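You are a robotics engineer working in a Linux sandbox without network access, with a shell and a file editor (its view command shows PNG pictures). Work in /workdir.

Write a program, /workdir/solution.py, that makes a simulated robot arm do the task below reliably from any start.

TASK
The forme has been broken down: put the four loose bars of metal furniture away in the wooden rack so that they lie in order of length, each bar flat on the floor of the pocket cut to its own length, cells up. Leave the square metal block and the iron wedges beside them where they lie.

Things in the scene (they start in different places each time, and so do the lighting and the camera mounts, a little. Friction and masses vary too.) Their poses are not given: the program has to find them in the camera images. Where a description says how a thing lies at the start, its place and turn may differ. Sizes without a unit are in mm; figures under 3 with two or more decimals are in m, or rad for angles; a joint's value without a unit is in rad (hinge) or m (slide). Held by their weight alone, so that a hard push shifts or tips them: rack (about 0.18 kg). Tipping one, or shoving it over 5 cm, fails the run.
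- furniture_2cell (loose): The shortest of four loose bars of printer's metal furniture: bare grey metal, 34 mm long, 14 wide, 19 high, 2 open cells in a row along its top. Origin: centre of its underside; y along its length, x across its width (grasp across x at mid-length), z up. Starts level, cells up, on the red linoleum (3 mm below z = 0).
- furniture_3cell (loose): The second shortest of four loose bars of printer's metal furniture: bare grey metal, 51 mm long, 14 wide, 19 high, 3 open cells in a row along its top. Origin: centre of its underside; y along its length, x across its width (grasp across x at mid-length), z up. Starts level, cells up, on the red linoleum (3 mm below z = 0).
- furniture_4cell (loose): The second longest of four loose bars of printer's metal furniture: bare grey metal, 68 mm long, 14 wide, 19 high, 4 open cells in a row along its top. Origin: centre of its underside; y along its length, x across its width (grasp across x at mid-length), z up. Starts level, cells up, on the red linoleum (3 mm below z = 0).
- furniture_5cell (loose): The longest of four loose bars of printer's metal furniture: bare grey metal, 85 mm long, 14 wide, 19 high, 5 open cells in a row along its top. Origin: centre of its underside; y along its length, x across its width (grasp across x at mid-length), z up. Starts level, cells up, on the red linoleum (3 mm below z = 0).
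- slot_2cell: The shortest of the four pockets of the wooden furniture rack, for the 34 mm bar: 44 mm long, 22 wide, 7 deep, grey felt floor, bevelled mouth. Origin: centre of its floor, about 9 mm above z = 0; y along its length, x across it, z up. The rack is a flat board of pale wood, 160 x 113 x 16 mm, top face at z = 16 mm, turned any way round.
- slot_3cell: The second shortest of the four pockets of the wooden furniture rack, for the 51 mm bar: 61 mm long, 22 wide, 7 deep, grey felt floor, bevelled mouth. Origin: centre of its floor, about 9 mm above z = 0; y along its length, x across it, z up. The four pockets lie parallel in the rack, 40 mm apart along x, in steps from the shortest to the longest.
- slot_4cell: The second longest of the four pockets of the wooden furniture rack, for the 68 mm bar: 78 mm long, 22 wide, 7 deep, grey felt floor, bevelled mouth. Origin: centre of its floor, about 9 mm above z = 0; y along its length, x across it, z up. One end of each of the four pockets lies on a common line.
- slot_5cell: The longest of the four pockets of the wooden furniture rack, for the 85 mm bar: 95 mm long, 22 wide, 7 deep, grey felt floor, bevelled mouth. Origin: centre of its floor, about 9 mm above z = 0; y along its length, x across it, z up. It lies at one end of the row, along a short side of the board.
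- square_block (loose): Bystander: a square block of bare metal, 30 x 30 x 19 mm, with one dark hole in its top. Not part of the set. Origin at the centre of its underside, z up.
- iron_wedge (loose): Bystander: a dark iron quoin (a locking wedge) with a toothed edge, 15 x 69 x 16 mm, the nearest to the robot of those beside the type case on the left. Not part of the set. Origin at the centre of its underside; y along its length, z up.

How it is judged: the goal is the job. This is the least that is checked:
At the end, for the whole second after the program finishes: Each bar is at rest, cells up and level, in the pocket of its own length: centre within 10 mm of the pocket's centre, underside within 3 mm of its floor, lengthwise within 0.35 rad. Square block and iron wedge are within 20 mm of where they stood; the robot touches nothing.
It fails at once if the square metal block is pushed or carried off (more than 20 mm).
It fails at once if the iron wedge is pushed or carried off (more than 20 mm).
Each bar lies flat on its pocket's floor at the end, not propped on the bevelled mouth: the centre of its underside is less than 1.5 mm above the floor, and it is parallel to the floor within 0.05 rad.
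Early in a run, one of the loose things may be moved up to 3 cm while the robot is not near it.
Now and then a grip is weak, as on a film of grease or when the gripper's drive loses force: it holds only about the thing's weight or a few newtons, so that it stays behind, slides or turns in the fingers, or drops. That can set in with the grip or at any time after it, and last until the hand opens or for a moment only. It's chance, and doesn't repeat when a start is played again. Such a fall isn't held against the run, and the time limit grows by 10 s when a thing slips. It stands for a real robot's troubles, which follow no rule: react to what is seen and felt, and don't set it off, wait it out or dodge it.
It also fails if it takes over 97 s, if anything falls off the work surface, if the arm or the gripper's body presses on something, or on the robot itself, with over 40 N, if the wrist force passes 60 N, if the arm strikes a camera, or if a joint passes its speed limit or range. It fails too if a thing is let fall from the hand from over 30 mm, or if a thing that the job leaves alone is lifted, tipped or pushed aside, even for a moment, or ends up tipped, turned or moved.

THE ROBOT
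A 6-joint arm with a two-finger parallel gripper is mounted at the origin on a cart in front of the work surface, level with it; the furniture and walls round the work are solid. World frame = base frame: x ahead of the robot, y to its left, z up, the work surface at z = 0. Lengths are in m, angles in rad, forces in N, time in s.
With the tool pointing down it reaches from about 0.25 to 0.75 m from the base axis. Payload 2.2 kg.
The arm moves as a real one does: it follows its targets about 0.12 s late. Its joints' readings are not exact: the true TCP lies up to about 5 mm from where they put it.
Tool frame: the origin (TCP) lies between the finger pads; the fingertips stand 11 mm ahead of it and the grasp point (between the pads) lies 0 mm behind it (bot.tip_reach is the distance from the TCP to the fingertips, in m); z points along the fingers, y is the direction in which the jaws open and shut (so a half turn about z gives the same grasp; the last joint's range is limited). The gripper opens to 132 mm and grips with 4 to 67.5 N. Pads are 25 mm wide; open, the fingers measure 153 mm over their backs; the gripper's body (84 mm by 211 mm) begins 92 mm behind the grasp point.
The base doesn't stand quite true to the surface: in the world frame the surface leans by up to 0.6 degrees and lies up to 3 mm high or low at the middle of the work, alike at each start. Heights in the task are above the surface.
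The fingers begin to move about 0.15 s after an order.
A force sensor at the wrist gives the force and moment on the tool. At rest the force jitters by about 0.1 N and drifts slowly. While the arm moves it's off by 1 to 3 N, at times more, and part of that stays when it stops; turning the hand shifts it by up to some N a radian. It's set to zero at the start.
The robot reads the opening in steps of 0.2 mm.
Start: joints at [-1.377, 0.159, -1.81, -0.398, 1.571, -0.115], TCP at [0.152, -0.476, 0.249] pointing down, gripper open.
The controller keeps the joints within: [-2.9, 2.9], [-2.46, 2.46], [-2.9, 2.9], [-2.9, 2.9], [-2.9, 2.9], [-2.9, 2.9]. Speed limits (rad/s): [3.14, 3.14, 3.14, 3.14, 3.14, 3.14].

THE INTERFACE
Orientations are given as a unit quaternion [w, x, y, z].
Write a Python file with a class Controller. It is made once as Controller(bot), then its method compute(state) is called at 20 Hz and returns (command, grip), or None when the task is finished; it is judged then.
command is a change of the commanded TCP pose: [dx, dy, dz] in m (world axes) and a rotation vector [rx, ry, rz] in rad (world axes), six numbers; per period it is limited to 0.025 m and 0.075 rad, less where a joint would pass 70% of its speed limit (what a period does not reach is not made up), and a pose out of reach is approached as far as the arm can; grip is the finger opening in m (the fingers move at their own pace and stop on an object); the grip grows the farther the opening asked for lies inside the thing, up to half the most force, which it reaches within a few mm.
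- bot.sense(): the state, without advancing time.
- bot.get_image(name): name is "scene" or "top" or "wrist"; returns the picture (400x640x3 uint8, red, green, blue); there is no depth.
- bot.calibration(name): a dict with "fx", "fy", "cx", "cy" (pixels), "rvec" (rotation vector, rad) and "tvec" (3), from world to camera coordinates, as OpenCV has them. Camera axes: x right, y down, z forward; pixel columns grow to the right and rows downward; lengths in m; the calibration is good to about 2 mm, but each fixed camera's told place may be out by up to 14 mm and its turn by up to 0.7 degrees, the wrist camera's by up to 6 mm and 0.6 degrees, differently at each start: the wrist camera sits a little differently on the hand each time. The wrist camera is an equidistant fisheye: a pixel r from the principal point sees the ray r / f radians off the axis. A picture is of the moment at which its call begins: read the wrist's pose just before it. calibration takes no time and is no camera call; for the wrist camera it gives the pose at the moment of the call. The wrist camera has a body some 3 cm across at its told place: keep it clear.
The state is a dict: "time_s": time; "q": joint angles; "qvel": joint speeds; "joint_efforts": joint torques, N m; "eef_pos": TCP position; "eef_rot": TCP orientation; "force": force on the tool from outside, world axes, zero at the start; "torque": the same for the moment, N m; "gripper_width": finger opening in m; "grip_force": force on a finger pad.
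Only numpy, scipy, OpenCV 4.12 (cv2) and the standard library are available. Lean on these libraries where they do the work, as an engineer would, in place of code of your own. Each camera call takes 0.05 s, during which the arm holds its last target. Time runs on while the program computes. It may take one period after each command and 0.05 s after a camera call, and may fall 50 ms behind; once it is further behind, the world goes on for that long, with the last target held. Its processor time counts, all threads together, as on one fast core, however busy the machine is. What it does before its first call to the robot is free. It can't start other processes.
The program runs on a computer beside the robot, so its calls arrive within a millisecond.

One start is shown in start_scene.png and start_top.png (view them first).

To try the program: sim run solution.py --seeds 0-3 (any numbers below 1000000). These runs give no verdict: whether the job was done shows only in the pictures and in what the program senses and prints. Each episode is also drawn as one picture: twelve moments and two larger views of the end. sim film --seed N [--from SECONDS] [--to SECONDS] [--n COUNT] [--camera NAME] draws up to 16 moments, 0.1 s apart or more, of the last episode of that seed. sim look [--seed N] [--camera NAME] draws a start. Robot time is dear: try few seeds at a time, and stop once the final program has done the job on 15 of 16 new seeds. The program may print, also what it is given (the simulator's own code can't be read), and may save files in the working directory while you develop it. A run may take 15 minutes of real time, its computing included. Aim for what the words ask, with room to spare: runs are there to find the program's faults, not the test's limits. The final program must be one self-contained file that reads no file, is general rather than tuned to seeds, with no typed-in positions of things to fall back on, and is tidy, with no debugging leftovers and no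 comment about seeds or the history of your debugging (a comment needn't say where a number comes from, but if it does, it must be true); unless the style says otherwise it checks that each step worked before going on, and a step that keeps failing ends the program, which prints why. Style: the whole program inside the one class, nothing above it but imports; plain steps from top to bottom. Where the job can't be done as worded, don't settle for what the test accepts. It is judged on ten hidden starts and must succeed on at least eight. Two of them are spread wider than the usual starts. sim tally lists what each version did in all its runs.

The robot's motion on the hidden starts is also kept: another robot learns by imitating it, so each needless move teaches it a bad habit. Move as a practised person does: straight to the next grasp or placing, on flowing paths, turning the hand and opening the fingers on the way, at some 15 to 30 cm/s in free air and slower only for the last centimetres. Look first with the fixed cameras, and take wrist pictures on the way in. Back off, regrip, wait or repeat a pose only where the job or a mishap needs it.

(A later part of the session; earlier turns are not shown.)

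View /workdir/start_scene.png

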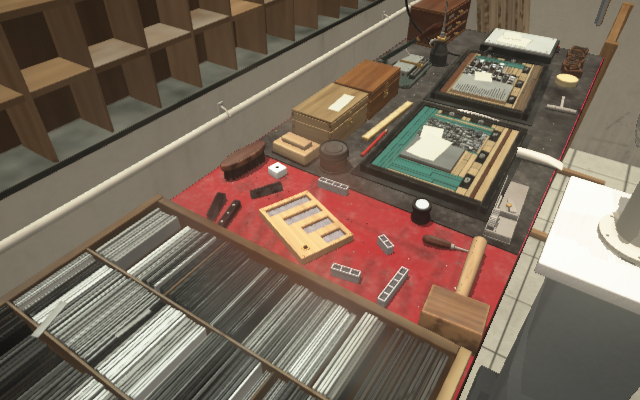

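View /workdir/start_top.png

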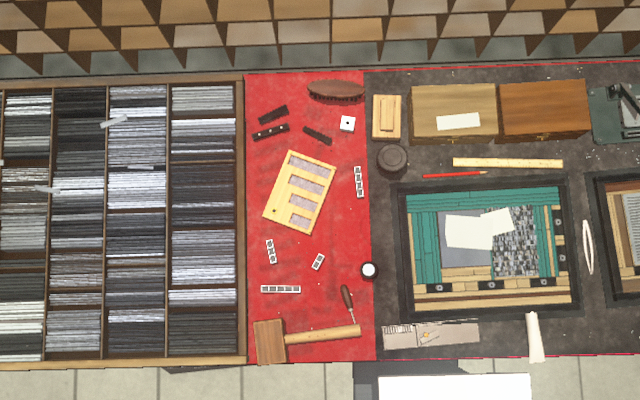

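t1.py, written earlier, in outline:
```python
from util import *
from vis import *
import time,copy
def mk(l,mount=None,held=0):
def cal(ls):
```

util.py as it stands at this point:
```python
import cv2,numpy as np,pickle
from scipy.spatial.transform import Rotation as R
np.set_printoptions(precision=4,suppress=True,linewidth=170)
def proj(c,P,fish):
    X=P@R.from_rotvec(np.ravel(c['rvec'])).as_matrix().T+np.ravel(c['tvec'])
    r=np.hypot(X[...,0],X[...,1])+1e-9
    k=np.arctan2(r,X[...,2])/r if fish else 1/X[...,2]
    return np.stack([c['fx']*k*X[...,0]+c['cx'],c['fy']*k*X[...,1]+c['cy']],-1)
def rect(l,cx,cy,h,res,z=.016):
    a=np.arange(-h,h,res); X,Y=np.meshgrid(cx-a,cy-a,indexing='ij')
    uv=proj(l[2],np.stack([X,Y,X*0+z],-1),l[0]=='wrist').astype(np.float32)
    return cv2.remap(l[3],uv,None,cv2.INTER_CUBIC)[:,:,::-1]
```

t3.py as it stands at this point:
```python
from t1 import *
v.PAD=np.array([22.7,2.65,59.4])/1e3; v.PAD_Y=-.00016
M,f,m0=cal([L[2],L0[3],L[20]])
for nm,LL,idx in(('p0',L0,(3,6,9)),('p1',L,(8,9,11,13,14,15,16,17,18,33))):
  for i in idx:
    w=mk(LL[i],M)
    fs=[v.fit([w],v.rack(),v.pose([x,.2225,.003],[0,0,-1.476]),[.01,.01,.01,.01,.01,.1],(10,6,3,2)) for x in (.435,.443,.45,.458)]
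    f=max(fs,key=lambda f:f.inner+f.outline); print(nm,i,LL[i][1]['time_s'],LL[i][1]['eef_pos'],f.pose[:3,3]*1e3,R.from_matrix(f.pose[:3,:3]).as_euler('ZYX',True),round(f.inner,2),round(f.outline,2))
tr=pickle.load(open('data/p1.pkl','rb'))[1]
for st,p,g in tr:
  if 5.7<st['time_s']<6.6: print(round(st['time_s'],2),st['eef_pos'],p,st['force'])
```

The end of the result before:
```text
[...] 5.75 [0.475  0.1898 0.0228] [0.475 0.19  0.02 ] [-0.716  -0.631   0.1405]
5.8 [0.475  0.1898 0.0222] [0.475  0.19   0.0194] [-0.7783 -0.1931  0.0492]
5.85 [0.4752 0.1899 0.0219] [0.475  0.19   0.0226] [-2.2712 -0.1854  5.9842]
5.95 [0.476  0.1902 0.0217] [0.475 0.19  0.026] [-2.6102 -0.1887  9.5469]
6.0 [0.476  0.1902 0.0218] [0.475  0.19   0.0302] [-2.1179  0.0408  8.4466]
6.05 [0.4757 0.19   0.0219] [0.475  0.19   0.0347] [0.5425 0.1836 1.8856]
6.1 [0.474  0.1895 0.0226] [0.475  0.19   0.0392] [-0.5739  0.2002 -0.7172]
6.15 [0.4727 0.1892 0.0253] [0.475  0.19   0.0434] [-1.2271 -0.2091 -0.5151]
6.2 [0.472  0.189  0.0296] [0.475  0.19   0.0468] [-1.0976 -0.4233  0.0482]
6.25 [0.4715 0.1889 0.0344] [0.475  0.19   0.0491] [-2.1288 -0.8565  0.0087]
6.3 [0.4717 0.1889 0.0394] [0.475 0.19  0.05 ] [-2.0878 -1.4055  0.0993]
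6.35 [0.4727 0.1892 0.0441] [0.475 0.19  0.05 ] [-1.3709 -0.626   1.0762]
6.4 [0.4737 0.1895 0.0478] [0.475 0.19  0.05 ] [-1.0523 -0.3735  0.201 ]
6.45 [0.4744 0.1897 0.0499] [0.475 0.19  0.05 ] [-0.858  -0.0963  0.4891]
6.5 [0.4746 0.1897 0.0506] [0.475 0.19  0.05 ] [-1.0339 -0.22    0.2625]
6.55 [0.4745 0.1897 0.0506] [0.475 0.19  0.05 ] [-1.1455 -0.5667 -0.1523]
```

```bash
cd /workdir; cat > t4.py <<'E'
from t1 import *
from scipy.optimize import minimize
v.PAD=np.array([22.7,2.65,59.4])/1e3; v.PAD_Y=-.00016; v.PAD_TIP=.010
M,f,m0=cal([L[2]])
cost=lambda f:np.mean(np.log1p((np.clip(f.all,-1.5,1.5)/.4)**2))
nm=lambda f,x:minimize(f,x,method='Nelder-Mead',options=dict(initial_simplex=np.vstack([x,x+.4*np.eye(len(x))]),maxfev=250))
W={i:mk(L[i],M) for i in range(9,57)}
def bar(n,p):
    wall,end,rib,depth,grow=p/1e3; b=v.bar(n); b.depth=depth; b.size=b.size+[grow,grow,0]; h=n*.017/2; b.recesses=[]
    for i in range(n):
        a=max(-h+i*.017+rib/2,-h+end); c=min(-h+(i+1)*.017-rib/2,h-end); b.recesses.append(((a+c)/2,0,c-a,.014-2*wall))
    return b
B4=lambda i,p:v.fit([W[i]],bar(4,p),v.pose([.6092,.284,.003],[0,0,-1.711]),[.01,.01,.01,0,0,.1])
B3=lambda i,p:v.fit([W[i]],bar(3,p),v.pose([.339,.369,.003],[0,0,-.368]),[.01,.01,.01,0,0,.1])
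B2=lambda i,p:v.fit([W[i]],bar(2,p),v.pose([.441,.336,.003],[0,0,-2.757]),[.01,.01,.01,0,0,.1])
c2=lambda p:np.mean([cost(B4(i,p)) for i in (13,15,16,20,23,25,26)]+[cost(B3(i,p)) for i in (53,55)]+[cost(B2(i,p)) for i in (11,49,50)])
s=nm(c2,np.array([2.3,2.8,3,3.,0.1])); print(s.x,s.fun); p=s.x
for B,r in((B4,range(9,28)),(B3,range(49,57)),(B2,[9,10,11,12,13,48,49,50])): print(np.array([round(B(i,p).pose[2,3]*1e3,1) for i in r]),np.array([round(B(i,p).inner,2) for i in r]))
E
OMP_NUM_THREADS=1 python3 t4.py
```

```text
[2.3698 2.3272 2.812  3.2174 0.2303] 0.2804514454888193
[-0.4 -0.5  0.5  0.3  0.6  0.5  0.9 -0.9  0.8  0.4  1.1  0.   0.3  0.9  0.3  0.4 -1.7 -1.6 -1.7] [0.99 1.   0.99 0.83 0.73 0.62 0.95 0.98 0.95 0.94 0.96 0.94 0.95 0.94 0.85 0.88 0.95 0.95 0.94]
[2.5 0.  2.  1.3 1.2 1.1 1.3 0.9] [0.96 0.89 0.94 0.89 0.82 0.82 0.81 0.79]
[-0.8 -0.7 -0.4  0.   0.3  0.3 -2.1 -1.6] [0.82 0.92 0.68 0.65 0.65 0.8  0.95 1.  ]
```

```bash
cd /workdir; cat > solution.py <<'E'
from collections import deque
from itertools import combinations, permutations, product
from types import SimpleNamespace

import cv2
import numpy as np
from numpy.linalg import inv, norm
from scipy.optimize import least_squares
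from scipy.spatial.transform import Rotation


class Controller:
    """Puts four bars of printer's furniture into the pockets of their rack.

    The top camera gives the rough layout. The wrist camera, calibrated on the finger pads,
    measures the bars and the rack on the way in, by fitting the edges of box models.
    Poses are 4x4 matrices. A thing's frame is at the middle of its box: x along the bar
    or along the pockets, z up. Steps that take time are generators of commands.
    """

    # The things.
    CELL, BAR_WIDTH, BAR_HEIGHT = 0.017, 0.014, 0.019
    RACK_SIZE, POCKET_DEPTH = (0.113, 0.160, 0.016), 0.007
    LINOLEUM_Z = -0.003
    # The hand.
    PAD_SIZE, PAD_MIDDLE_Z = (0.0227, 0.0027, 0.0594), -0.0197
    FINGER_WIDTH, FINGER_THICKNESS = 0.025, 0.012
    TIP_HEIGHT = 0.010      # of the fingertips above the underside of a held bar
    PLAY = 0.007            # between an open finger and the bar
    TRAVEL_HEIGHT = 0.048   # of the TCP above the rack
    # The motion.
    PERIOD, SPEED, CLIMB, CREEP, TURN = 0.05, 0.28, 0.14, 0.016, 1.2
    SMOOTHING = np.hanning(11)[1:-1]
    ATTEMPTS = 5
    # How far a fit may move a pose: x, y, z and the turns about them.
    LEVEL = (0.01, 0.01, 0.005, 0, 0, 0.1)
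    SEATED = (0.005, 0.005, 0, 0, 0, 0.05)
    IN_HAND = (0.005, 0.0005, 0.002, 0, 0.02, 0.005)
    TUMBLED = (0.01, 0.01, 0.01, 0.2, 0.2, 0.2)
    # Half turns.
    DOWN, REVERSED = np.diag([1., -1, -1, 1]), np.diag([-1., -1, 1, 1])

    class Mishap(Exception):
        """A step did not work."""

    def __init__(self, bot):
        cv2.setNumThreads(1)
        self.bot = bot
        self.bars = [self.make_bar(cells) for cells in (5, 4, 3, 2)]
        self.rack = self.make_rack()
        self.held = None
        self.steps = self.job()

    def compute(self, state):
        self.state, self.hand = state, self.hand_pose(state)
        try:
            return next(self.steps, None)
        except self.Mishap as reason:
            print(f"Giving up: {reason}.")
            return None

    # ------------------------------------------------------------------ the job

    def job(self):
        self.command, self.grip = self.hand, self.state["gripper_width"]
        self.halt()
        self.forces = deque([self.state["force"]] * 8, maxlen=8)
        self.read_layout()
        self.calibrate_wrist()
        order = min(permutations(self.bars), key=self.route_length)
        while todo := [bar for bar in order if not bar.placed]:
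            bar = todo[0]
            try:
                if bar.lost:
                    yield from self.find_again(bar)
                if not bar.placed:
                    yield from self.pick(bar)
                    yield from self.place(bar)
                if all(other.placed for other in self.bars):
                    yield from self.withdraw()
            except self.Mishap as reason:
                print(f"{self.state['time_s']:.1f} s, {bar.name}: {reason}.")
                if self.held:
                    yield from self.put_back(bar)
                bar.lost, bar.failures = True, bar.failures + 1
            if bar.failures >= self.ATTEMPTS:
                yield from self.withdraw()
                raise self.Mishap(f"the {bar.name} went wrong {bar.failures} times")
        print("All four bars lie in their pockets.")

    def read_layout(self):
        """Find the linoleum, and on it the rack and the bars, with the top camera."""
        view = self.look("top")
        rgb, _, points = self.flatten(view, self.pose((0.5, 0, 0)), (0.35, 0.8), 0.005)
        red = cv2.morphologyEx(np.uint8(self.is_red(rgb)), cv2.MORPH_OPEN, np.ones((5, 5)))
        if not red.any():
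            raise self.Mishap("the top camera does not show the linoleum")
        low, high = points[red > 0].min(0), points[red > 0].max(0)
        middle, reach = (low + high)[:2] / 2, (high - low)[:2] / 2
        for thing, floor in [(self.rack, 0)] + [(bar, self.LINOLEUM_Z) for bar in self.bars]:
            guesses = self.search(view, thing, (*middle, floor + thing.size[2] / 2), reach)
            if not guesses:
                raise self.Mishap(f"the top camera does not show the {thing.name}")
            thing.pose = guesses[0]
            outline = self.outline(view, thing.pose, self.corners(thing.size))
            cv2.fillConvexPoly(view.image, outline, rgb[red > 0].mean(0).tolist())

    def calibrate_wrist(self):
        """Measure where the wrist camera really sits, from how it sees the finger pads."""
        y = (self.state["gripper_width"] + self.PAD_SIZE[1]) / 2
        pads = SimpleNamespace(size=np.array(self.PAD_SIZE), recesses=[], colour=self.ochre,
                               boxes=[(0, side * y, self.PAD_MIDDLE_Z) for side in (-1, 1)])
        for _ in range(self.ATTEMPTS):
            view = self.look("wrist")
            fit = self.fit([view], pads, view.hand, [0.004] * 3 + [0.006] * 3, (18, 10, 4, 2, 2))
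            if fit.outline > 0.7:
                self.mount = view.from_world @ fit.pose
                return
        raise self.Mishap("the wrist camera does not show the finger pads")

    def route_length(self, order):
        stops = [self.hand] + [pose for bar in order for pose in (bar.pose, self.seat(bar))]
        return norm(np.diff(np.array(stops)[:, :2, 3], axis=0), axis=1).sum()

    def pick(self, bar):
        def watch(view):
            self.track(view, self.rack)
            self.check_placed(view)
            if not self.track(view, bar):
                return False
            self.find_room(view, bar)
            return True

        def aim():
            grasp, span = self.grasp(bar)
            if self.hand[2, 3] > self.travel_z() - 0.02 or self.near(grasp, 0.03):
                self.grip = span + 2 * bar.play
            return self.handiest(grasp, grasp @ self.REVERSED)

        yield from self.move(aim, watch)
        opening, bar.span = self.grip, self.grasp(bar)[1]
        for _ in range(self.ATTEMPTS):
            self.grip = bar.span - 0.008
            firm = yield from self.wait(lambda: self.state["grip_force"] > 15, 0.6)
            if firm and abs(self.state["gripper_width"] - bar.span) < 0.002:
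                break
            missed = abs(self.state["gripper_width"] - bar.span) > 0.002
            yield from self.open(opening)
            if missed:
                raise self.Mishap("the fingers did not close on its faces")
        else:
            raise self.Mishap("the grip stays weak")
        self.held, self.picked_at = bar, self.hand
        bar.in_hand = self.squared(inv(self.hand) @ bar.pose)

    def place(self, bar):
        def watch(view):
            self.measure_held(view, bar)
            return self.track(view, self.rack)

        def aim():
            # A bar that lay upside down gets there by way of its side.
            roll = np.arctan2(bar.pose[2, 1], bar.pose[2, 2])
            lie = self.pose(turn=(np.sign(roll) * np.pi / 2 * (abs(roll) > 0.75 * np.pi), 0, 0))
            goal = self.handiest(*(self.seat(bar) @ way @ lie @ inv(bar.in_hand)
                                   for way in (np.eye(4), self.REVERSED)))
            return self.above_rack(goal)

        yield from self.move(aim, watch, touch=True)
        yield from self.open(bar.span + 2 * self.PLAY)
        bar.pose, bar.placed = self.seat(bar), True

    def withdraw(self):
        """Lift the hand clear and make sure of what lies in the rack."""
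        goal = self.command.copy()
        goal[2, 3] = max(goal[2, 3], self.travel_z() + 0.03)
        yield from self.move(lambda: goal)
        view = self.look_from_wrist()
        self.track(view, self.rack)
        self.check_placed(view)

    # ------------------------------------------------------------------ mishaps

    def put_back(self, bar):
        try:
            yield from self.move(lambda: self.picked_at, touch=True)
        except self.Mishap:
            if self.held:
                raise
        yield from self.open(bar.span + 2 * bar.play)

    def find_again(self, bar):
        raise self.Mishap("lost")
        yield

    # ------------------------------------------------------------------ grasps and goals

    def seat(self, bar):
        """The pose of a bar that lies in the middle of its pocket."""
        return self.rack.pose @ bar.in_rack

    def rack_top(self):
        return self.rack.pose[2, 3] + self.RACK_SIZE[2] / 2

    def travel_z(self):
        return self.rack_top() + self.TRAVEL_HEIGHT

    def grasp(self, bar):
        """The hand's pose for taking a bar, and the bar's size between the fingers."""
        height = self.TIP_HEIGHT + self.bot.tip_reach - self.BAR_HEIGHT / 2
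        grasp = self.levelled(bar.pose) @ self.pose((bar.shift, 0, height)) @ self.DOWN
        return self.above_rack(grasp), self.BAR_WIDTH

    def above_rack(self, goal):
        """Raise a goal as far as it takes to keep the fingertips off the rack."""
        if np.any(abs((inv(self.rack.pose) @ goal)[:2, 3]) > self.rack.size[:2] / 2 + 0.005):
            return goal
        tips = self.corners((self.FINGER_WIDTH, 0, 0)) + (0, 0, self.bot.tip_reach)
        lift = self.rack_top() + 0.001 - self.apply(goal, tips)[:, 2].min()
        return self.pose((0, 0, max(lift, 0))) @ goal

    def handiest(self, *goals):
        """Of equivalent goals, the one with the least turn that suits the last joint's range."""
        def cost(goal):
            bearing = np.arctan2(goal[1, 3], goal[0, 3])
            twist = norm(self.turn_between(self.pose(turn=(0, 0, bearing)) @ self.DOWN, goal))
            return norm(self.turn_between(self.lead, goal)) + 0.3 * twist + 10 * max(twist - 2.2, 0)
        return min(goals, key=cost)

    def squared(self, in_hand):
        """A bar's pose in the hand once the jaws have centred it and lie flat on its faces."""
        face = np.argmax(abs(in_hand[1, :3]))
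        turn = Rotation.align_vectors([(0, np.sign(in_hand[1, face]), 0)], [in_hand[:3, face]])[0]
        in_hand[:3, :3] = turn.as_matrix() @ in_hand[:3, :3]
        in_hand[1, 3] = 0
        return in_hand

    def find_room(self, view, bar):
        """Choose where along a bar to grip, and how wide to open, to miss its neighbours."""
        floor = self.levelled(bar.pose) @ self.pose((0, 0, -self.BAR_HEIGHT / 2))
        if self.hand[2, 3] < self.travel_z() - 0.01 or floor[2, 3] > self.rack_top() - 0.012:
            return
        self.hide(view, bar.pose, self.corners(bar.size + 0.003))
        rgb, clear, points = self.flatten(view, floor, (0.05, 0.045), 0.001)
        bar.crowded = np.where(clear, ~self.is_red(rgb), bar.crowded)
        solid = cv2.morphologyEx(np.uint8(bar.crowded), cv2.MORPH_OPEN, np.ones((5, 5)))
        x, y, _ = self.apply(inv(floor), points[solid > 0]).T
        shifts = np.linspace(-1, 1, 11) * (bar.size[0] / 2 - 0.010)
        gaps = np.array([abs(y[abs(x - shift) < self.FINGER_WIDTH / 2 + 0.003]).min(initial=1)
                         for shift in shifts])
        plays = np.minimum((gaps - self.BAR_WIDTH / 2 - self.FINGER_THICKNESS) / 2, self.PLAY)
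        best = np.argmax(np.minimum(plays, 0.004) - 0.1 * abs(shifts))
        bar.shift, bar.play = shifts[best], max(plays[best], 0.0025)

    # ------------------------------------------------------------------ motion

    def move(self, aim, watch=None, touch=False):
        """Go up, across and down to the pose aim() in one sweep.

        watch(view) gets wrist pictures on the way, and the hand only goes down once it has
        reported the target from close by. With touch, the move ends on contact.
        """
        sighted, looked_from, idle, unseen = watch is None, 0.33, 0, 0
        while True:
            goal = aim()
            distance = norm(goal[:3, 3] - self.hand[:3, 3])
            hovering = not sighted and self.near(goal, 0.03) and idle > 3
            if watch and (0.022 < distance < 0.57 * looked_from or hovering):
                seen = watch(self.look_from_wrist())
                sighted = sighted or (seen and distance < 0.125)
                looked_from, idle, unseen, goal = distance, 0, unseen + hovering, aim()
                if not sighted and unseen > 2:
                    raise self.Mishap("the wrist camera does not show the target")
            idle += 1
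            there = self.steer(goal, sighted, touch)
            yield from self.tick()

            height = self.hand[2, 3] - goal[2, 3]
            push = self.forces[-1] - np.mean(list(self.forces)[:5], axis=0)
            landing = touch and self.near(goal, 0.005) and height < 0.012
            if landing and push[2] > (2.5 if height < 0.005 else 5):
                return self.halt()
            if norm(push) > 9:
                self.halt()
                yield from self.wait(lambda: False, 0.4)
                raise self.Mishap("the hand met something")
            if there and np.allclose(self.trail[0], self.lead) and norm(self.state["qvel"]) < 0.1:
                return None

    def steer(self, goal, may_descend, touch):
        """Advance the lead pose, which the command follows smoothly. True once it has arrived."""
        across, turn, z = goal[:2, 3] - self.lead[:2, 3], self.turn_between(self.lead, goal), self.lead[2, 3]
        periods = max(1, norm(across) / self.SPEED / self.PERIOD, norm(turn) / self.TURN / self.PERIOD)
        cruise = max(self.travel_z(), goal[2, 3])
        final = goal[2, 3] - 0.006 * touch
        if periods > 1 or not may_descend:
            wanted = np.clip(z, cruise, cruise + 0.35 * norm(across))
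        elif touch:
            wanted = max(final, min(goal[2, 3] + 0.002, z - self.CREEP * self.PERIOD))
        else:
            wanted = final
        share = 1 / periods if periods == 1 or z > self.travel_z() - 0.012 else 0
        rise = np.clip(wanted - z, -self.CLIMB * self.PERIOD, self.CLIMB * self.PERIOD)
        self.lead = self.stepped(self.lead, (*share * across, rise), share * turn)
        return periods == 1 and may_descend and np.isclose(self.lead[2, 3], final)

    def tick(self):
        """Send one command, then feel whether the held bar is still there."""
        self.trail.append(self.lead)
        smooth = np.average(self.trail, axis=0, weights=self.SMOOTHING)
        shift = np.clip(smooth[:3, 3] - self.command[:3, 3], -0.0143, 0.0143)
        turn = self.turn_between(self.command, smooth)
        turn *= 0.07 / max(norm(turn), 0.07)
        self.command = self.stepped(self.command, shift, turn)
        yield np.r_[shift, turn], self.grip
        self.forces.append(self.state["force"])
        if self.held and self.state["gripper_width"] < self.held.span - 0.004:
            bar, self.held = self.held, None
            if not self.near(self.picked_at, 0.02):
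                bar.pose = self.hand @ bar.in_hand
            raise self.Mishap("it slipped from the fingers")

    def halt(self):
        self.lead = self.hand
        self.trail = deque([self.lead] * len(self.SMOOTHING), maxlen=len(self.SMOOTHING))

    def wait(self, done, seconds):
        for _ in range(round(seconds / self.PERIOD)):
            yield from self.tick()
            if done():
                return True
        return False

    def open(self, width):
        self.held, self.grip = None, width
        if not (yield from self.wait(lambda: self.state["gripper_width"] > width - 0.003, 1.5)):
            raise self.Mishap("the fingers did not open")

    def near(self, pose, distance):
        return norm(pose[:2, 3] - self.hand[:2, 3]) < distance

    # ------------------------------------------------------------------ keeping track of things

    def track(self, view, thing):
        """Update a thing's pose from a wrist picture, searching round about if it has moved."""
        fit = self.fit([view], thing, thing.pose, self.LEVEL)
        if fit.visible < 0.5:
            return False
        if not self.convincing(view, thing, fit):
            guesses = self.search(view, thing, thing.pose[:3, 3], (0.066, 0.066))
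            fits = (self.fit([view], thing, guess, self.LEVEL) for guess in guesses)
            fit = next((fit for fit in fits if self.convincing(view, thing, fit)), None)
            if fit is None:
                return False
            thing.crowded = False
        things = [self.rack, *self.bars]
        if not any(other.measured for other in things):
            # The top camera's error is much the same for everything.
            correction = self.pose(fit.pose[:3, 3] - thing.pose[:3, 3])
            for other in things:
                other.pose = correction @ other.pose
        thing.pose, thing.measured = fit.pose, True
        return True

    def convincing(self, view, thing, fit):
        if thing is self.rack:
            return fit.visible > 0.5 and fit.outline > 0.7 and fit.recesses > 0.4
        beyond = np.array([-1, 1]) * (thing.size[0] + self.CELL) / 2
        return (fit.visible > 0.8 and fit.outline > 0.7 and fit.recesses > 0.5
                and self.cell_contrast(view, fit.pose, beyond).max() < 0.3)

    def measure_held(self, view, bar):
        """See how the bar lies in the fingers, in case it has slid or turned."""
        fit = self.fit([view], bar, view.hand @ bar.in_hand, self.IN_HAND)
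        if fit.recesses > 0.6:
            in_hand = self.squared(inv(view.hand) @ fit.pose)
            if norm(self.turn_between(bar.in_hand, in_hand)) > 0.1:
                bar.in_hand = in_hand
            elif norm(in_hand[:3, 3] - bar.in_hand[:3, 3]) > 0.003:
                bar.in_hand[:3, 3] = in_hand[:3, 3]
        self.hide(view, view.hand @ bar.in_hand, self.corners(bar.size + 0.002))

    def check_placed(self, view):
        """Put bars back on the list that are in plain view but not on their pocket's floor."""
        for bar in self.bars:
            if bar.placed and self.near(self.seat(bar), 0.03):
                fit = self.fit([view], bar, self.seat(bar), self.SEATED)
                if fit.visible > 0.8 and not (fit.recesses > 0.5 and self.is_seated(bar, fit.pose)):
                    print(f"{self.state['time_s']:.1f} s, {bar.name}: it is not seated.")
                    bar.placed, bar.lost, bar.failures = False, True, bar.failures + 1

    def is_seated(self, bar, pose):
        corners = self.apply(inv(self.seat(bar)) @ pose, self.corners(bar.size))
        return np.all(abs(corners) < bar.size / 2 + (0.005, 0.004, 0.004))

    # ------------------------------------------------------------------ models

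    def make_bar(self, cells):
        """A bar is a bright box with a row of dark, shallow recesses."""
        length, wall, rib = cells * self.CELL, 0.0024, 0.0028
        ribs = np.arange(1, cells) * self.CELL - length / 2
        spans = zip([wall - length / 2, *ribs + rib / 2], [*ribs - rib / 2, length / 2 - wall])
        seat_z = self.RACK_SIZE[2] / 2 - self.POCKET_DEPTH + self.BAR_HEIGHT / 2
        return self.make_thing(
            name=f"{cells}-cell bar", size=np.array([length, self.BAR_WIDTH, self.BAR_HEIGHT]),
            recesses=[((a + b) / 2, 0, b - a, self.BAR_WIDTH - 2 * wall) for a, b in spans],
            lip=0, depth=0.003, colour=self.sheen, grain=0.002, yaws=np.radians(range(0, 180, 5)),
            in_rack=self.pose(((cells - 5) * self.CELL / 2, (3.5 - cells) * 0.040, seat_z)),
            shift=0, play=self.PLAY, crowded=False, placed=False, lost=False, failures=0)

    def make_rack(self):
        return self.make_thing(
            name="rack", size=np.array(self.RACK_SIZE),
            recesses=[(*bar.in_rack[:2, 3], bar.size[0] + 0.010, 0.022) for bar in self.bars],
            lip=0.002, depth=self.POCKET_DEPTH, colour=self.woodiness, grain=0.004,
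            yaws=np.radians(range(0, 360, 4)))

    def make_thing(self, **fields):
        """Add search templates that weigh a thing's top against its recesses and surroundings."""
        thing = SimpleNamespace(boxes=[(0, 0, 0)], measured=False, templates=[], **fields)
        band = 0.005
        radius = int(norm(thing.size[:2] / 2 + band) / thing.grain) + 1
        y, x = np.mgrid[-radius:radius + 1, -radius:radius + 1] * thing.grain
        for yaw in thing.yaws:
            local = np.dstack([x, y]) @ self.pose(turn=(0, 0, yaw))[:2, :2]

            def area(middle, size):
                inside = (np.array(size) / 2 - abs(local - middle)) / thing.grain
                return np.clip(inside + 0.5, 0, 1).prod(-1)

            whole = area(0, thing.size[:2])
            hollow = sum(area(recess[:2], recess[2:]) for recess in thing.recesses)
            parts = [(1, whole - hollow),
                     (-0.5, area(0, thing.size[:2] + (2 * band, 0)) - whole),
                     (-0.5, area(0, thing.size[:2] + (0, 2 * band)) - whole)]
            if thing.recesses:
                parts += [(2, whole - hollow), (-2, hollow)]
            thing.templates.append(np.float32(sum(weight * part / part.sum() for weight, part in parts)))
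        return thing

    @staticmethod
    def edges(thing, eye):
        """Points on the outline and the recess edges as seen from eye, in the thing's frame.

        Returns the points, their edges' directions, the directions away from the thing's
        material, and which of the points belong to recesses.
        """
        half, axes, lines = thing.size / 2, np.eye(3), []
        for box, (i, j), a, b in product(thing.boxes, combinations(range(3), 2), (-1, 1), (-1, 1)):
            if (a * (eye - box)[i] > half[i]) != (b * (eye - box)[j] > half[j]):
                out = a * axes[i] + b * axes[j]
                lines.append((box + out * half, axes[3 - i - j], half[3 - i - j], out, False))
        for (x, y, *size), i, side in product(thing.recesses, (0, 1), (-1, 1)):
            middle = (x, y, half[2]) + side * axes[i] * size[i] / 2
            if eye[2] > 0.5 * norm(eye):
                # A near wall hides the floor's edge behind its lip.
                middle[2] -= thing.lip if side * (eye - middle)[i] > 0 else thing.depth
                lines.append((middle, axes[1 - i], size[1 - i] / 2, -side * axes[i], True))
        spacing = max(0.002, thing.size[1] / 30)
        samples = [(middle + t * max(reach - 0.0015, 0) * along, along, out, inner)
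                   for middle, along, reach, out, inner in lines
                   for t in np.linspace(-1, 1, int(2 * reach / spacing))]
        return map(np.array, zip(*samples))

    # ------------------------------------------------------------------ pictures

    def look(self, camera):
        hand, told = self.hand_pose(self.bot.sense()), self.bot.calibration(camera)
        image = np.float32(self.bot.get_image(camera))
        return SimpleNamespace(
            image=image, clear=np.ones(image.shape[:2], np.uint8), hand=hand, fisheye=camera == "wrist",
            lens=np.array([[told["fx"], 0, told["cx"]], [0, told["fy"], told["cy"]], [0, 0, 1]]),
            from_world=self.pose(np.ravel(told["tvec"]), told["rvec"]))

    def look_from_wrist(self):
        """A wrist picture with the measured camera pose, the gripper masked out."""
        view = self.look("wrist")
        view.from_world = self.mount @ inv(view.hand)
        half = self.state["gripper_width"] / 2
        profile = [(-0.001, 0.012), (0.012, 0.012), (-0.001, -0.08), (0.021, -0.08)]
        for side in (-1, 1):
            self.hide(view, view.hand, [(x, side * (half + y), z) for x in (-0.014, 0.014) for y, z in profile])
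        body = self.project(view, self.apply(view.hand, [(0.042, 0.105, -0.092)]))
        view.clear[int(body[0, 1]):] = 0
        return view

    def project(self, view, points):
        rays = self.apply(view.from_world, points)
        flat = rays[:, :2] / np.maximum(rays[:, 2:], 1e-3)
        if view.fisheye:
            return cv2.fisheye.distortPoints(flat[None], view.lens, np.zeros(4))[0]
        return flat @ view.lens[:2, :2] + view.lens[:2, 2]

    def outline(self, view, pose, points):
        return cv2.convexHull(np.int32(self.project(view, self.apply(pose, points)).round()))

    def hide(self, view, pose, points):
        cv2.fillConvexPoly(view.clear, self.outline(view, pose, points), 0)

    @staticmethod
    def sample(view, pixels):
        """The colours at a grid of pixels, and which of them are in plain view."""
        pixels = np.float32(pixels)
        return (cv2.remap(view.image, pixels, None, cv2.INTER_LINEAR),
                cv2.remap(view.clear, pixels, None, cv2.INTER_NEAREST) > 0)

    def flatten(self, view, plane, reach, grain):
        """Resample a picture on the x-y plane of a pose: colours, visibility, world points."""
        columns, rows = (round(r / grain) for r in reach)
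        y, x = np.mgrid[-rows:rows + 1, -columns:columns + 1] * grain
        points = self.apply(plane, np.dstack([x, y, 0 * x]))
        pixels = self.project(view, points.reshape(-1, 3)).reshape(*x.shape, 2)
        return *self.sample(view, pixels), points

    def search(self, view, thing, middle, reach):
        """The likeliest level poses of a thing within reach of a point, best first."""
        radius, top = len(thing.templates[0]) // 2, np.array([0, 0, thing.size[2] / 2])
        rgb, _, points = self.flatten(view, self.pose(middle + top), np.add(reach, radius * thing.grain),
                                      thing.grain)
        patch = thing.colour(rgb)
        scores = np.array([cv2.matchTemplate(patch, template, cv2.TM_CCORR) for template in thing.templates])
        best, guesses = scores.max(0), []
        while len(guesses) < 4 and best.max() > 1:
            column, row = cv2.minMaxLoc(best)[3]
            yaw = thing.yaws[scores[:, row, column].argmax()]
            guesses.append(self.pose(points[row + radius, column + radius] - top, (0, 0, yaw)))
            cv2.circle(best, (column, row), 6, 0, -1)
        return guesses

    def match_edges(self, view, thing, pose, reach):
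        """For each visible model edge point, find the picture's edge within reach pixels."""
        points, along, out, inner = self.edges(thing, inv(view.from_world @ pose)[:3, 3])
        pixels, ahead, outside = (self.project(view, self.apply(pose, points + 1e-4 * direction))
                                  for direction in (0, along, out))
        normals = (ahead - pixels) @ [[0, 1], [-1, 0]]
        normals /= np.copysign(norm(normals, axis=1) + 1e-12, np.sum(normals * (outside - pixels), 1))[:, None]
        offsets = np.arange(-2 * reach - 3, 2 * reach + 4) / 2
        rgb, clear = self.sample(view, pixels[:, None] + offsets[:, None] * normals[:, None])
        value = thing.colour(rgb)
        drop = (value[:, 1:-5] + value[:, 2:-4] - value[:, 4:-2] - value[:, 5:-1]) / 2 * clear[:, 3:-3]
        best = np.argmax(drop * (1 - 0.5 * (offsets[3:-3] / reach) ** 2), 1)
        # The way the two sides' colours mix places the edge to a fraction of a pixel.
        rows = np.arange(len(best))
        blend = rgb[rows[:, None], best[:, None] + np.arange(7)] - rgb[rows, best + 6][:, None]
        share = np.sum(blend * blend[:, :1], 2) / (np.sum(blend[:, :1] ** 2, 2) + 1)
        shift = offsets[best] + (np.clip(share, 0, 1).sum(1) - 0.5) / 2
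        visible = clear[:, len(offsets) // 2]
        return SimpleNamespace(view=view, points=points, pixels=pixels + shift[:, None] * normals, normals=normals,
                               flags=np.array([visible, visible & (drop[rows, best] > 0.2), inner]))

    def fit(self, views, thing, guess, give, reaches=(7, 4, 2)):
        """Fit a thing's edges to pictures. Gives the pose and the shares of edges that agree."""
        freedoms = np.diag(give)[np.flatnonzero(give)]

        def moved(x):
            return guess @ self.pose(*(x @ freedoms).reshape(2, 3))

        def misses(x):
            pose = moved(x)
            return np.concatenate([
                np.sum((self.project(m.view, self.apply(pose, m.points)) - m.pixels) * m.normals, 1)
                for m in matches])

        def residuals(x, scale):
            return np.concatenate([scale * np.arcsinh(misses(x)[found] / scale), x])

        solution = np.zeros(len(freedoms))
        for reach in reaches:
            matches = [self.match_edges(view, thing, moved(solution), reach) for view in views]
            visible, found, inner = np.hstack([m.flags for m in matches])
            solution = least_squares(residuals, solution, args=(reach / 8,), method="lm",
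                                     x_scale=1.0, xtol=1e-3, ftol=1e-3).x
        good = found & (abs(misses(solution)) < 1)
        outline, recesses = (good[part].sum() / max(visible[part].sum(), 1) for part in (~inner, inner))
        return SimpleNamespace(pose=moved(solution), visible=visible.mean(), outline=outline, recesses=recesses)

    def cell_contrast(self, view, pose, places):
        """How much darker than both its ribs a cell is, at each of some places along a bar."""
        points = [(x + dx, 0, self.BAR_HEIGHT / 2 - dz) for x in places
                  for dx, dz in ((-0.0075, 0), (0, 0.0015), (0.0075, 0))]
        pixels = self.project(view, self.apply(pose, points)).reshape(-1, 3, 2)
        before, cell, after = self.sheen(self.sample(view, pixels)[0]).T
        return np.minimum(before, after) - cell

    # ------------------------------------------------------------------ colours, alike in light and shade

    @staticmethod
    def is_red(rgb):
        red, green, blue = np.moveaxis(rgb, -1, 0)
        return (red > 1.45 * green) & (green - blue < 0.15 * (red - green))

    @staticmethod
    def woodiness(rgb):
        return 4 * np.clip((rgb[..., 1] - rgb[..., 2]) / (rgb[..., 1] + 15), 0, 0.3)

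    @staticmethod
    def ochre(rgb):
        return 3 * np.clip((rgb[..., 1] - rgb[..., 2]) / (rgb[..., 1] + 1), 0.4, 0.8)

    @staticmethod
    def sheen(rgb):
        """High for bright, colourless metal."""
        return np.log(rgb[..., 2] + 10) + 1.5 * rgb.min(-1) / (rgb.max(-1) + 5)

    # ------------------------------------------------------------------ geometry

    @staticmethod
    def pose(position=(0, 0, 0), turn=(0, 0, 0)):
        matrix = np.eye(4)
        matrix[:3, :3], matrix[:3, 3] = cv2.Rodrigues(np.array(turn, float))[0], position
        return matrix

    def hand_pose(self, state):
        return self.pose(state["eef_pos"], Rotation.from_quat(np.roll(state["eef_rot"], -1)).as_rotvec())

    def levelled(self, pose):
        return self.pose(pose[:3, 3], (0, 0, np.arctan2(pose[1, 0], pose[0, 0])))

    def stepped(self, pose, shift, turn):
        result = self.pose(turn=turn) @ pose
        result[:3, 3] = pose[:3, 3] + shift
        return result

    @staticmethod
    def turn_between(start, end):
        return Rotation.from_matrix(end[:3, :3] @ start[:3, :3].T).as_rotvec()

    @staticmethod
    def apply(pose, points):
        return np.asarray(points) @ pose[:3, :3].T + pose[:3, 3]

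    @staticmethod
    def corners(size):
        return np.array(list(product((-0.5, 0.5), repeat=3))) * size
E
cat > t5.py <<'E'
from util import *
from solution import Controller
import time
L=pickle.load(open('data/p1.pkl','rb'))[0]
class Bot:
    tip_reach=.011
    def sense(s): return s.l[1]
    def calibration(s,n): return s.l[2]
    def get_image(s,n): return s.l[3]
b=Bot(); c=Controller(b); out=[]
for f in ['start_top.png']+[f'pics/look_{i}.png' for i in [1,2,3,4]+list(range(7,19))]:
    im=cv2.imread(f); b.l=L[0][:3]+(im[:,:,::-1].copy(),); t=time.process_time(); c.read_layout(); t=time.process_time()-t
    v=c.look('top')
    for th,col in zip([c.rack]+c.bars,[(255,0,0),(0,255,0),(255,255,0),(0,255,255),(255,0,255)]):
        cv2.polylines(im,[c.outline(v,th.pose,c.corners(th.size+.004))],1,col)
        if th is not c.rack: cv2.polylines(im,[c.outline(v,c.seat(th),c.corners(th.size))],1,col)
    out.append(cv2.resize(im[70:340,225:415],None,fx=1.5,fy=1.5))
print(t); out.append(out[0]*0)
cv2.imwrite('m.png',np.vstack([np.hstack(out[i:i+6]) for i in (0,6,12)]))
E
OMP_NUM_THREADS=1 python3 t5.py
```

View /workdir/m.png

```text
0.12419695299999978
```

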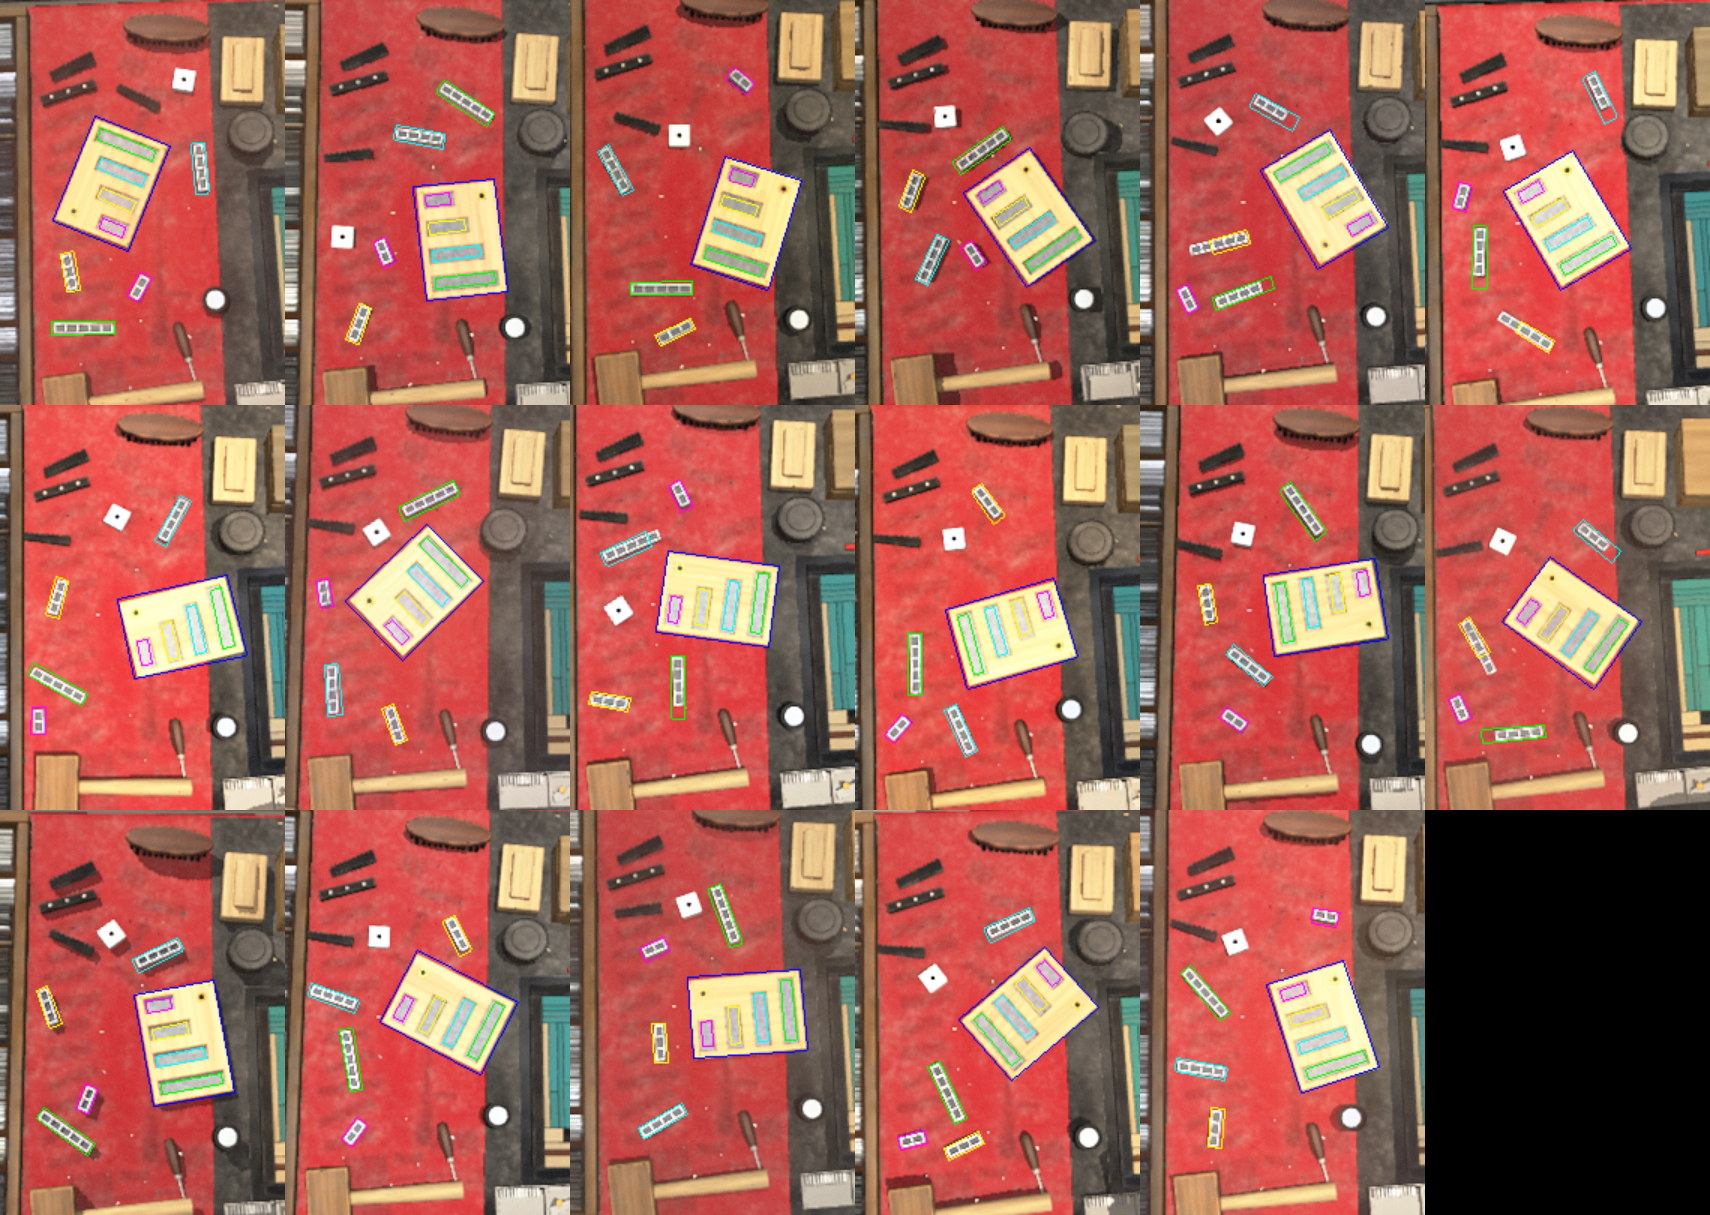

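```bash
cd /workdir; python3 - <<'E'
s=open('solution.py').read()
s=s.replace("""            parts = [(1, whole - hollow),
                     (-0.5, area(0, thing.size[:2] + (2 * band, 0)) - whole),
                     (-0.5, area(0, thing.size[:2] + (0, 2 * band)) - whole)]
            if thing.recesses:
                parts += [(2, whole - hollow), (-2, hollow)]
""","""            parts = [(0.5, whole), (-0.5, area(0, thing.size[:2] + (0, 2 * band)) - whole),
                     (0.5, whole - area(0, thing.size[:2] - (2 * band, 0))),
                     (-0.5, area(0, thing.size[:2] + (2 * band, 0)) - whole)]
            if thing.recesses:
                parts += [(1, whole - hollow), (-1, hollow)]
""")
open('solution.py','w').write(s)
s=open('t5.py').read()
s=s.replace("b=Bot();","""om=cv2.minMaxLoc
def mm(a):
    r=om(a); print('%.2f'%r[1],end=' '); return r
cv2.minMaxLoc=mm
os_=Controller.search
def se(*a):
    r=os_(*a); print('|',end=' '); return r
Controller.search=se
b=Bot();""").replace("    v=c.look","    print(); v=c.look")
open('t5.py','w').write(s)
E
OMP_NUM_THREADS=1 python3 t5.py
```

View /workdir/m.png

```text
1.46 | 1.47 1.01 | 1.50 | 1.46 1.10 1.08 | 1.62 | 
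1.32 | 1.23 | 1.34 1.03 1.01 | 1.49 1.05 1.01 | 1.63 1.00 | 
1.15 | 1.53 | 1.32 | 1.45 | 1.23 1.20 1.10 | 
1.50 | 1.45 1.01 | 1.54 1.03 1.01 | 1.49 1.18 1.12 | 1.72 1.04 | 
1.14 | 1.47 1.06 1.05 | 1.67 | 1.56 | 1.64 | 
1.00 | 1.51 1.15 1.13 | 1.61 | 1.35 | 1.51 | 
| 
Traceback (most recent call last):
  File "/workdir/t5.py", line 20, in <module>
    im=cv2.imread(f); b.l=L[0][:3]+(im[:,:,::-1].copy(),); t=time.process_time(); c.read_layout(); t=time.process_time()-t
                                                                                  ~~~~~~~~~~~~~^^
  File "/workdir/solution.py", line 103, in read_layout
    raise self.Mishap(f"the top camera does not show the {thing.name}")
solution.Controller.Mishap: the top camera does not show the rack
```

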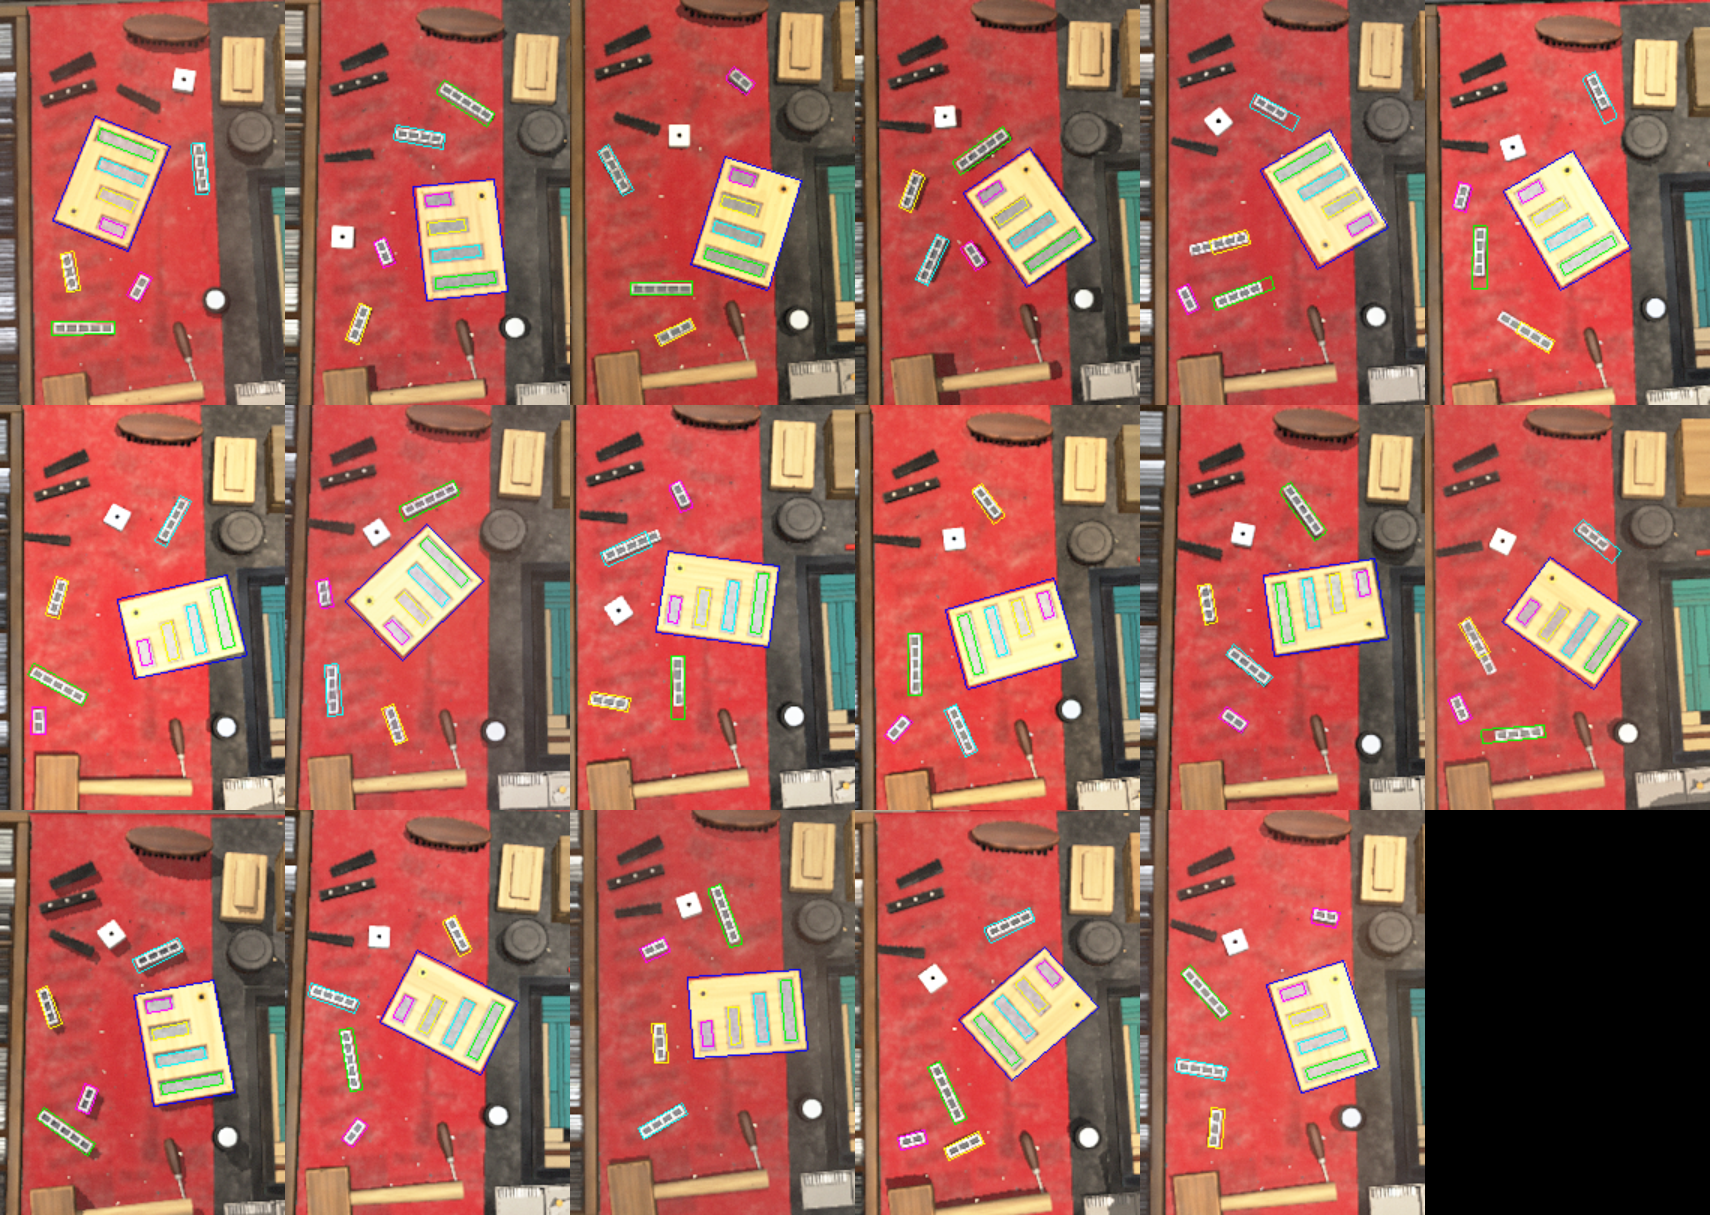

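```bash
cd /workdir; cat > t6.py <<'E'
from util import *
import time
L=pickle.load(open('data/p1.pkl','rb'))[0]
class Bot:
    tip_reach=.011
    def sense(s): return s.l[1]
    def calibration(s,n): return s.l[2]
    def get_image(s,n): return s.l[3]
om=cv2.minMaxLoc; S=[]
def mm(a):
    r=om(a); S.append(r[1]); return r
cv2.minMaxLoc=mm
src=open('solution.py').read().replace('best.max() > 1:','True:')
first=1
for cap,w in ((1,1),(.8,1),(.8,1.5),(.7,1.5),(.7,2),(.7,3)):
    g={}; exec(src.replace("1.5 * rgb.min(-1) / (rgb.max(-1) + 5)",f"{1.1/(cap-.27)} * np.minimum(rgb.min(-1) / (rgb.max(-1) + 5),{cap})").replace("[(1, whole - hollow), (-1, hollow)]",f"[({w}, whole - hollow), (-{w}, hollow)]"),g)
    b=Bot(); c=g['Controller'](b); S.clear()
    for f in ['start_top.png']+[f'pics/look_{i}.png' for i in [1,2,3,4]+list(range(7,19))]:
        im=cv2.imread(f); b.l=L[0][:3]+(im[:,:,::-1].copy(),); c.read_layout()
        if first:
            v=c.look('top'); rgb=c.sample(v,c.project(v,c.apply(c.rack.pose,[(x,y,.008) for y in (0,-.06) for x in np.linspace(-.03,.03,9)])).reshape(2,9,2))[0].mean(1); print(rgb.round().ravel(),(rgb[:,1]-rgb[:,2])/(rgb[:,1]+15))
    first=0; A=np.array(S).reshape(-1,5,4); print(cap,w,A[...,0].min(0),(A[...,0]-A[...,1]).min(0))
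E
OMP_NUM_THREADS=1 python3 t6.py
```

```text
[254. 233. 160. 214. 195. 192.] [0.2942 0.0125]
[253. 230. 166. 177. 174. 173.] [0.2611 0.0098]
[254. 234. 151. 173. 166. 154.] [0.3335 0.0641]
[254. 238. 164. 178. 171. 169.] [0.293  0.0103]
[254. 240. 179. 198. 197. 195.] [0.2413 0.0108]
[254. 250. 192. 217. 213. 210.] [0.22   0.0107]
[254. 251. 192. 238. 232. 226.] [0.2203 0.0236]
[253. 249. 197. 221. 209. 216.] [ 0.1979 -0.0322]
[255. 244. 177. 216. 217. 217.] [ 0.2608 -0.0038]
[254. 250. 182. 235. 228. 220.] [0.2572 0.0335]
[254. 237. 167. 217. 217. 208.] [0.2766 0.0361]
[255. 239. 167. 203. 187. 188.] [ 0.2824 -0.0038]
[255. 246. 183. 197. 196. 193.] [0.2416 0.0128]
[255. 243. 182. 208. 205. 204.] [0.2342 0.0022]
[254. 239. 170. 202. 194. 201.] [ 0.274  -0.0345]
[254. 236. 165. 208. 194. 195.] [ 0.2836 -0.0066]
[254. 247. 187. 222. 208. 204.] [0.2314 0.0184]
1 1 [0.8677 1.2289 1.3183 1.3541 1.229 ] [0.2691 0.0693 0.1958 0.3169 0.026 ]
0.8 1 [0.8677 1.2483 1.1192 1.3617 1.3377] [0.2691 0.0497 0.0961 0.2812 0.0075]
0.8 1.5 [1.2267 1.3674 1.2261 1.4471 1.4232] [0.3599 0.0097 0.126  0.3057 0.1859]
0.7 1.5 [1.2267 1.3188 1.1895 1.4077 1.4159] [0.3599 0.0413 0.1015 0.2577 0.1811]
0.7 2 [1.5857 1.4518 1.5475 1.4924 1.5047] [0.4423 0.002  0.226  0.2735 0.3625]
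0.7 3 [2.1951 1.5795 1.7607 1.6617 1.6821] [0.5394 0.0091 0.0388 0.0276 0.0177]
```

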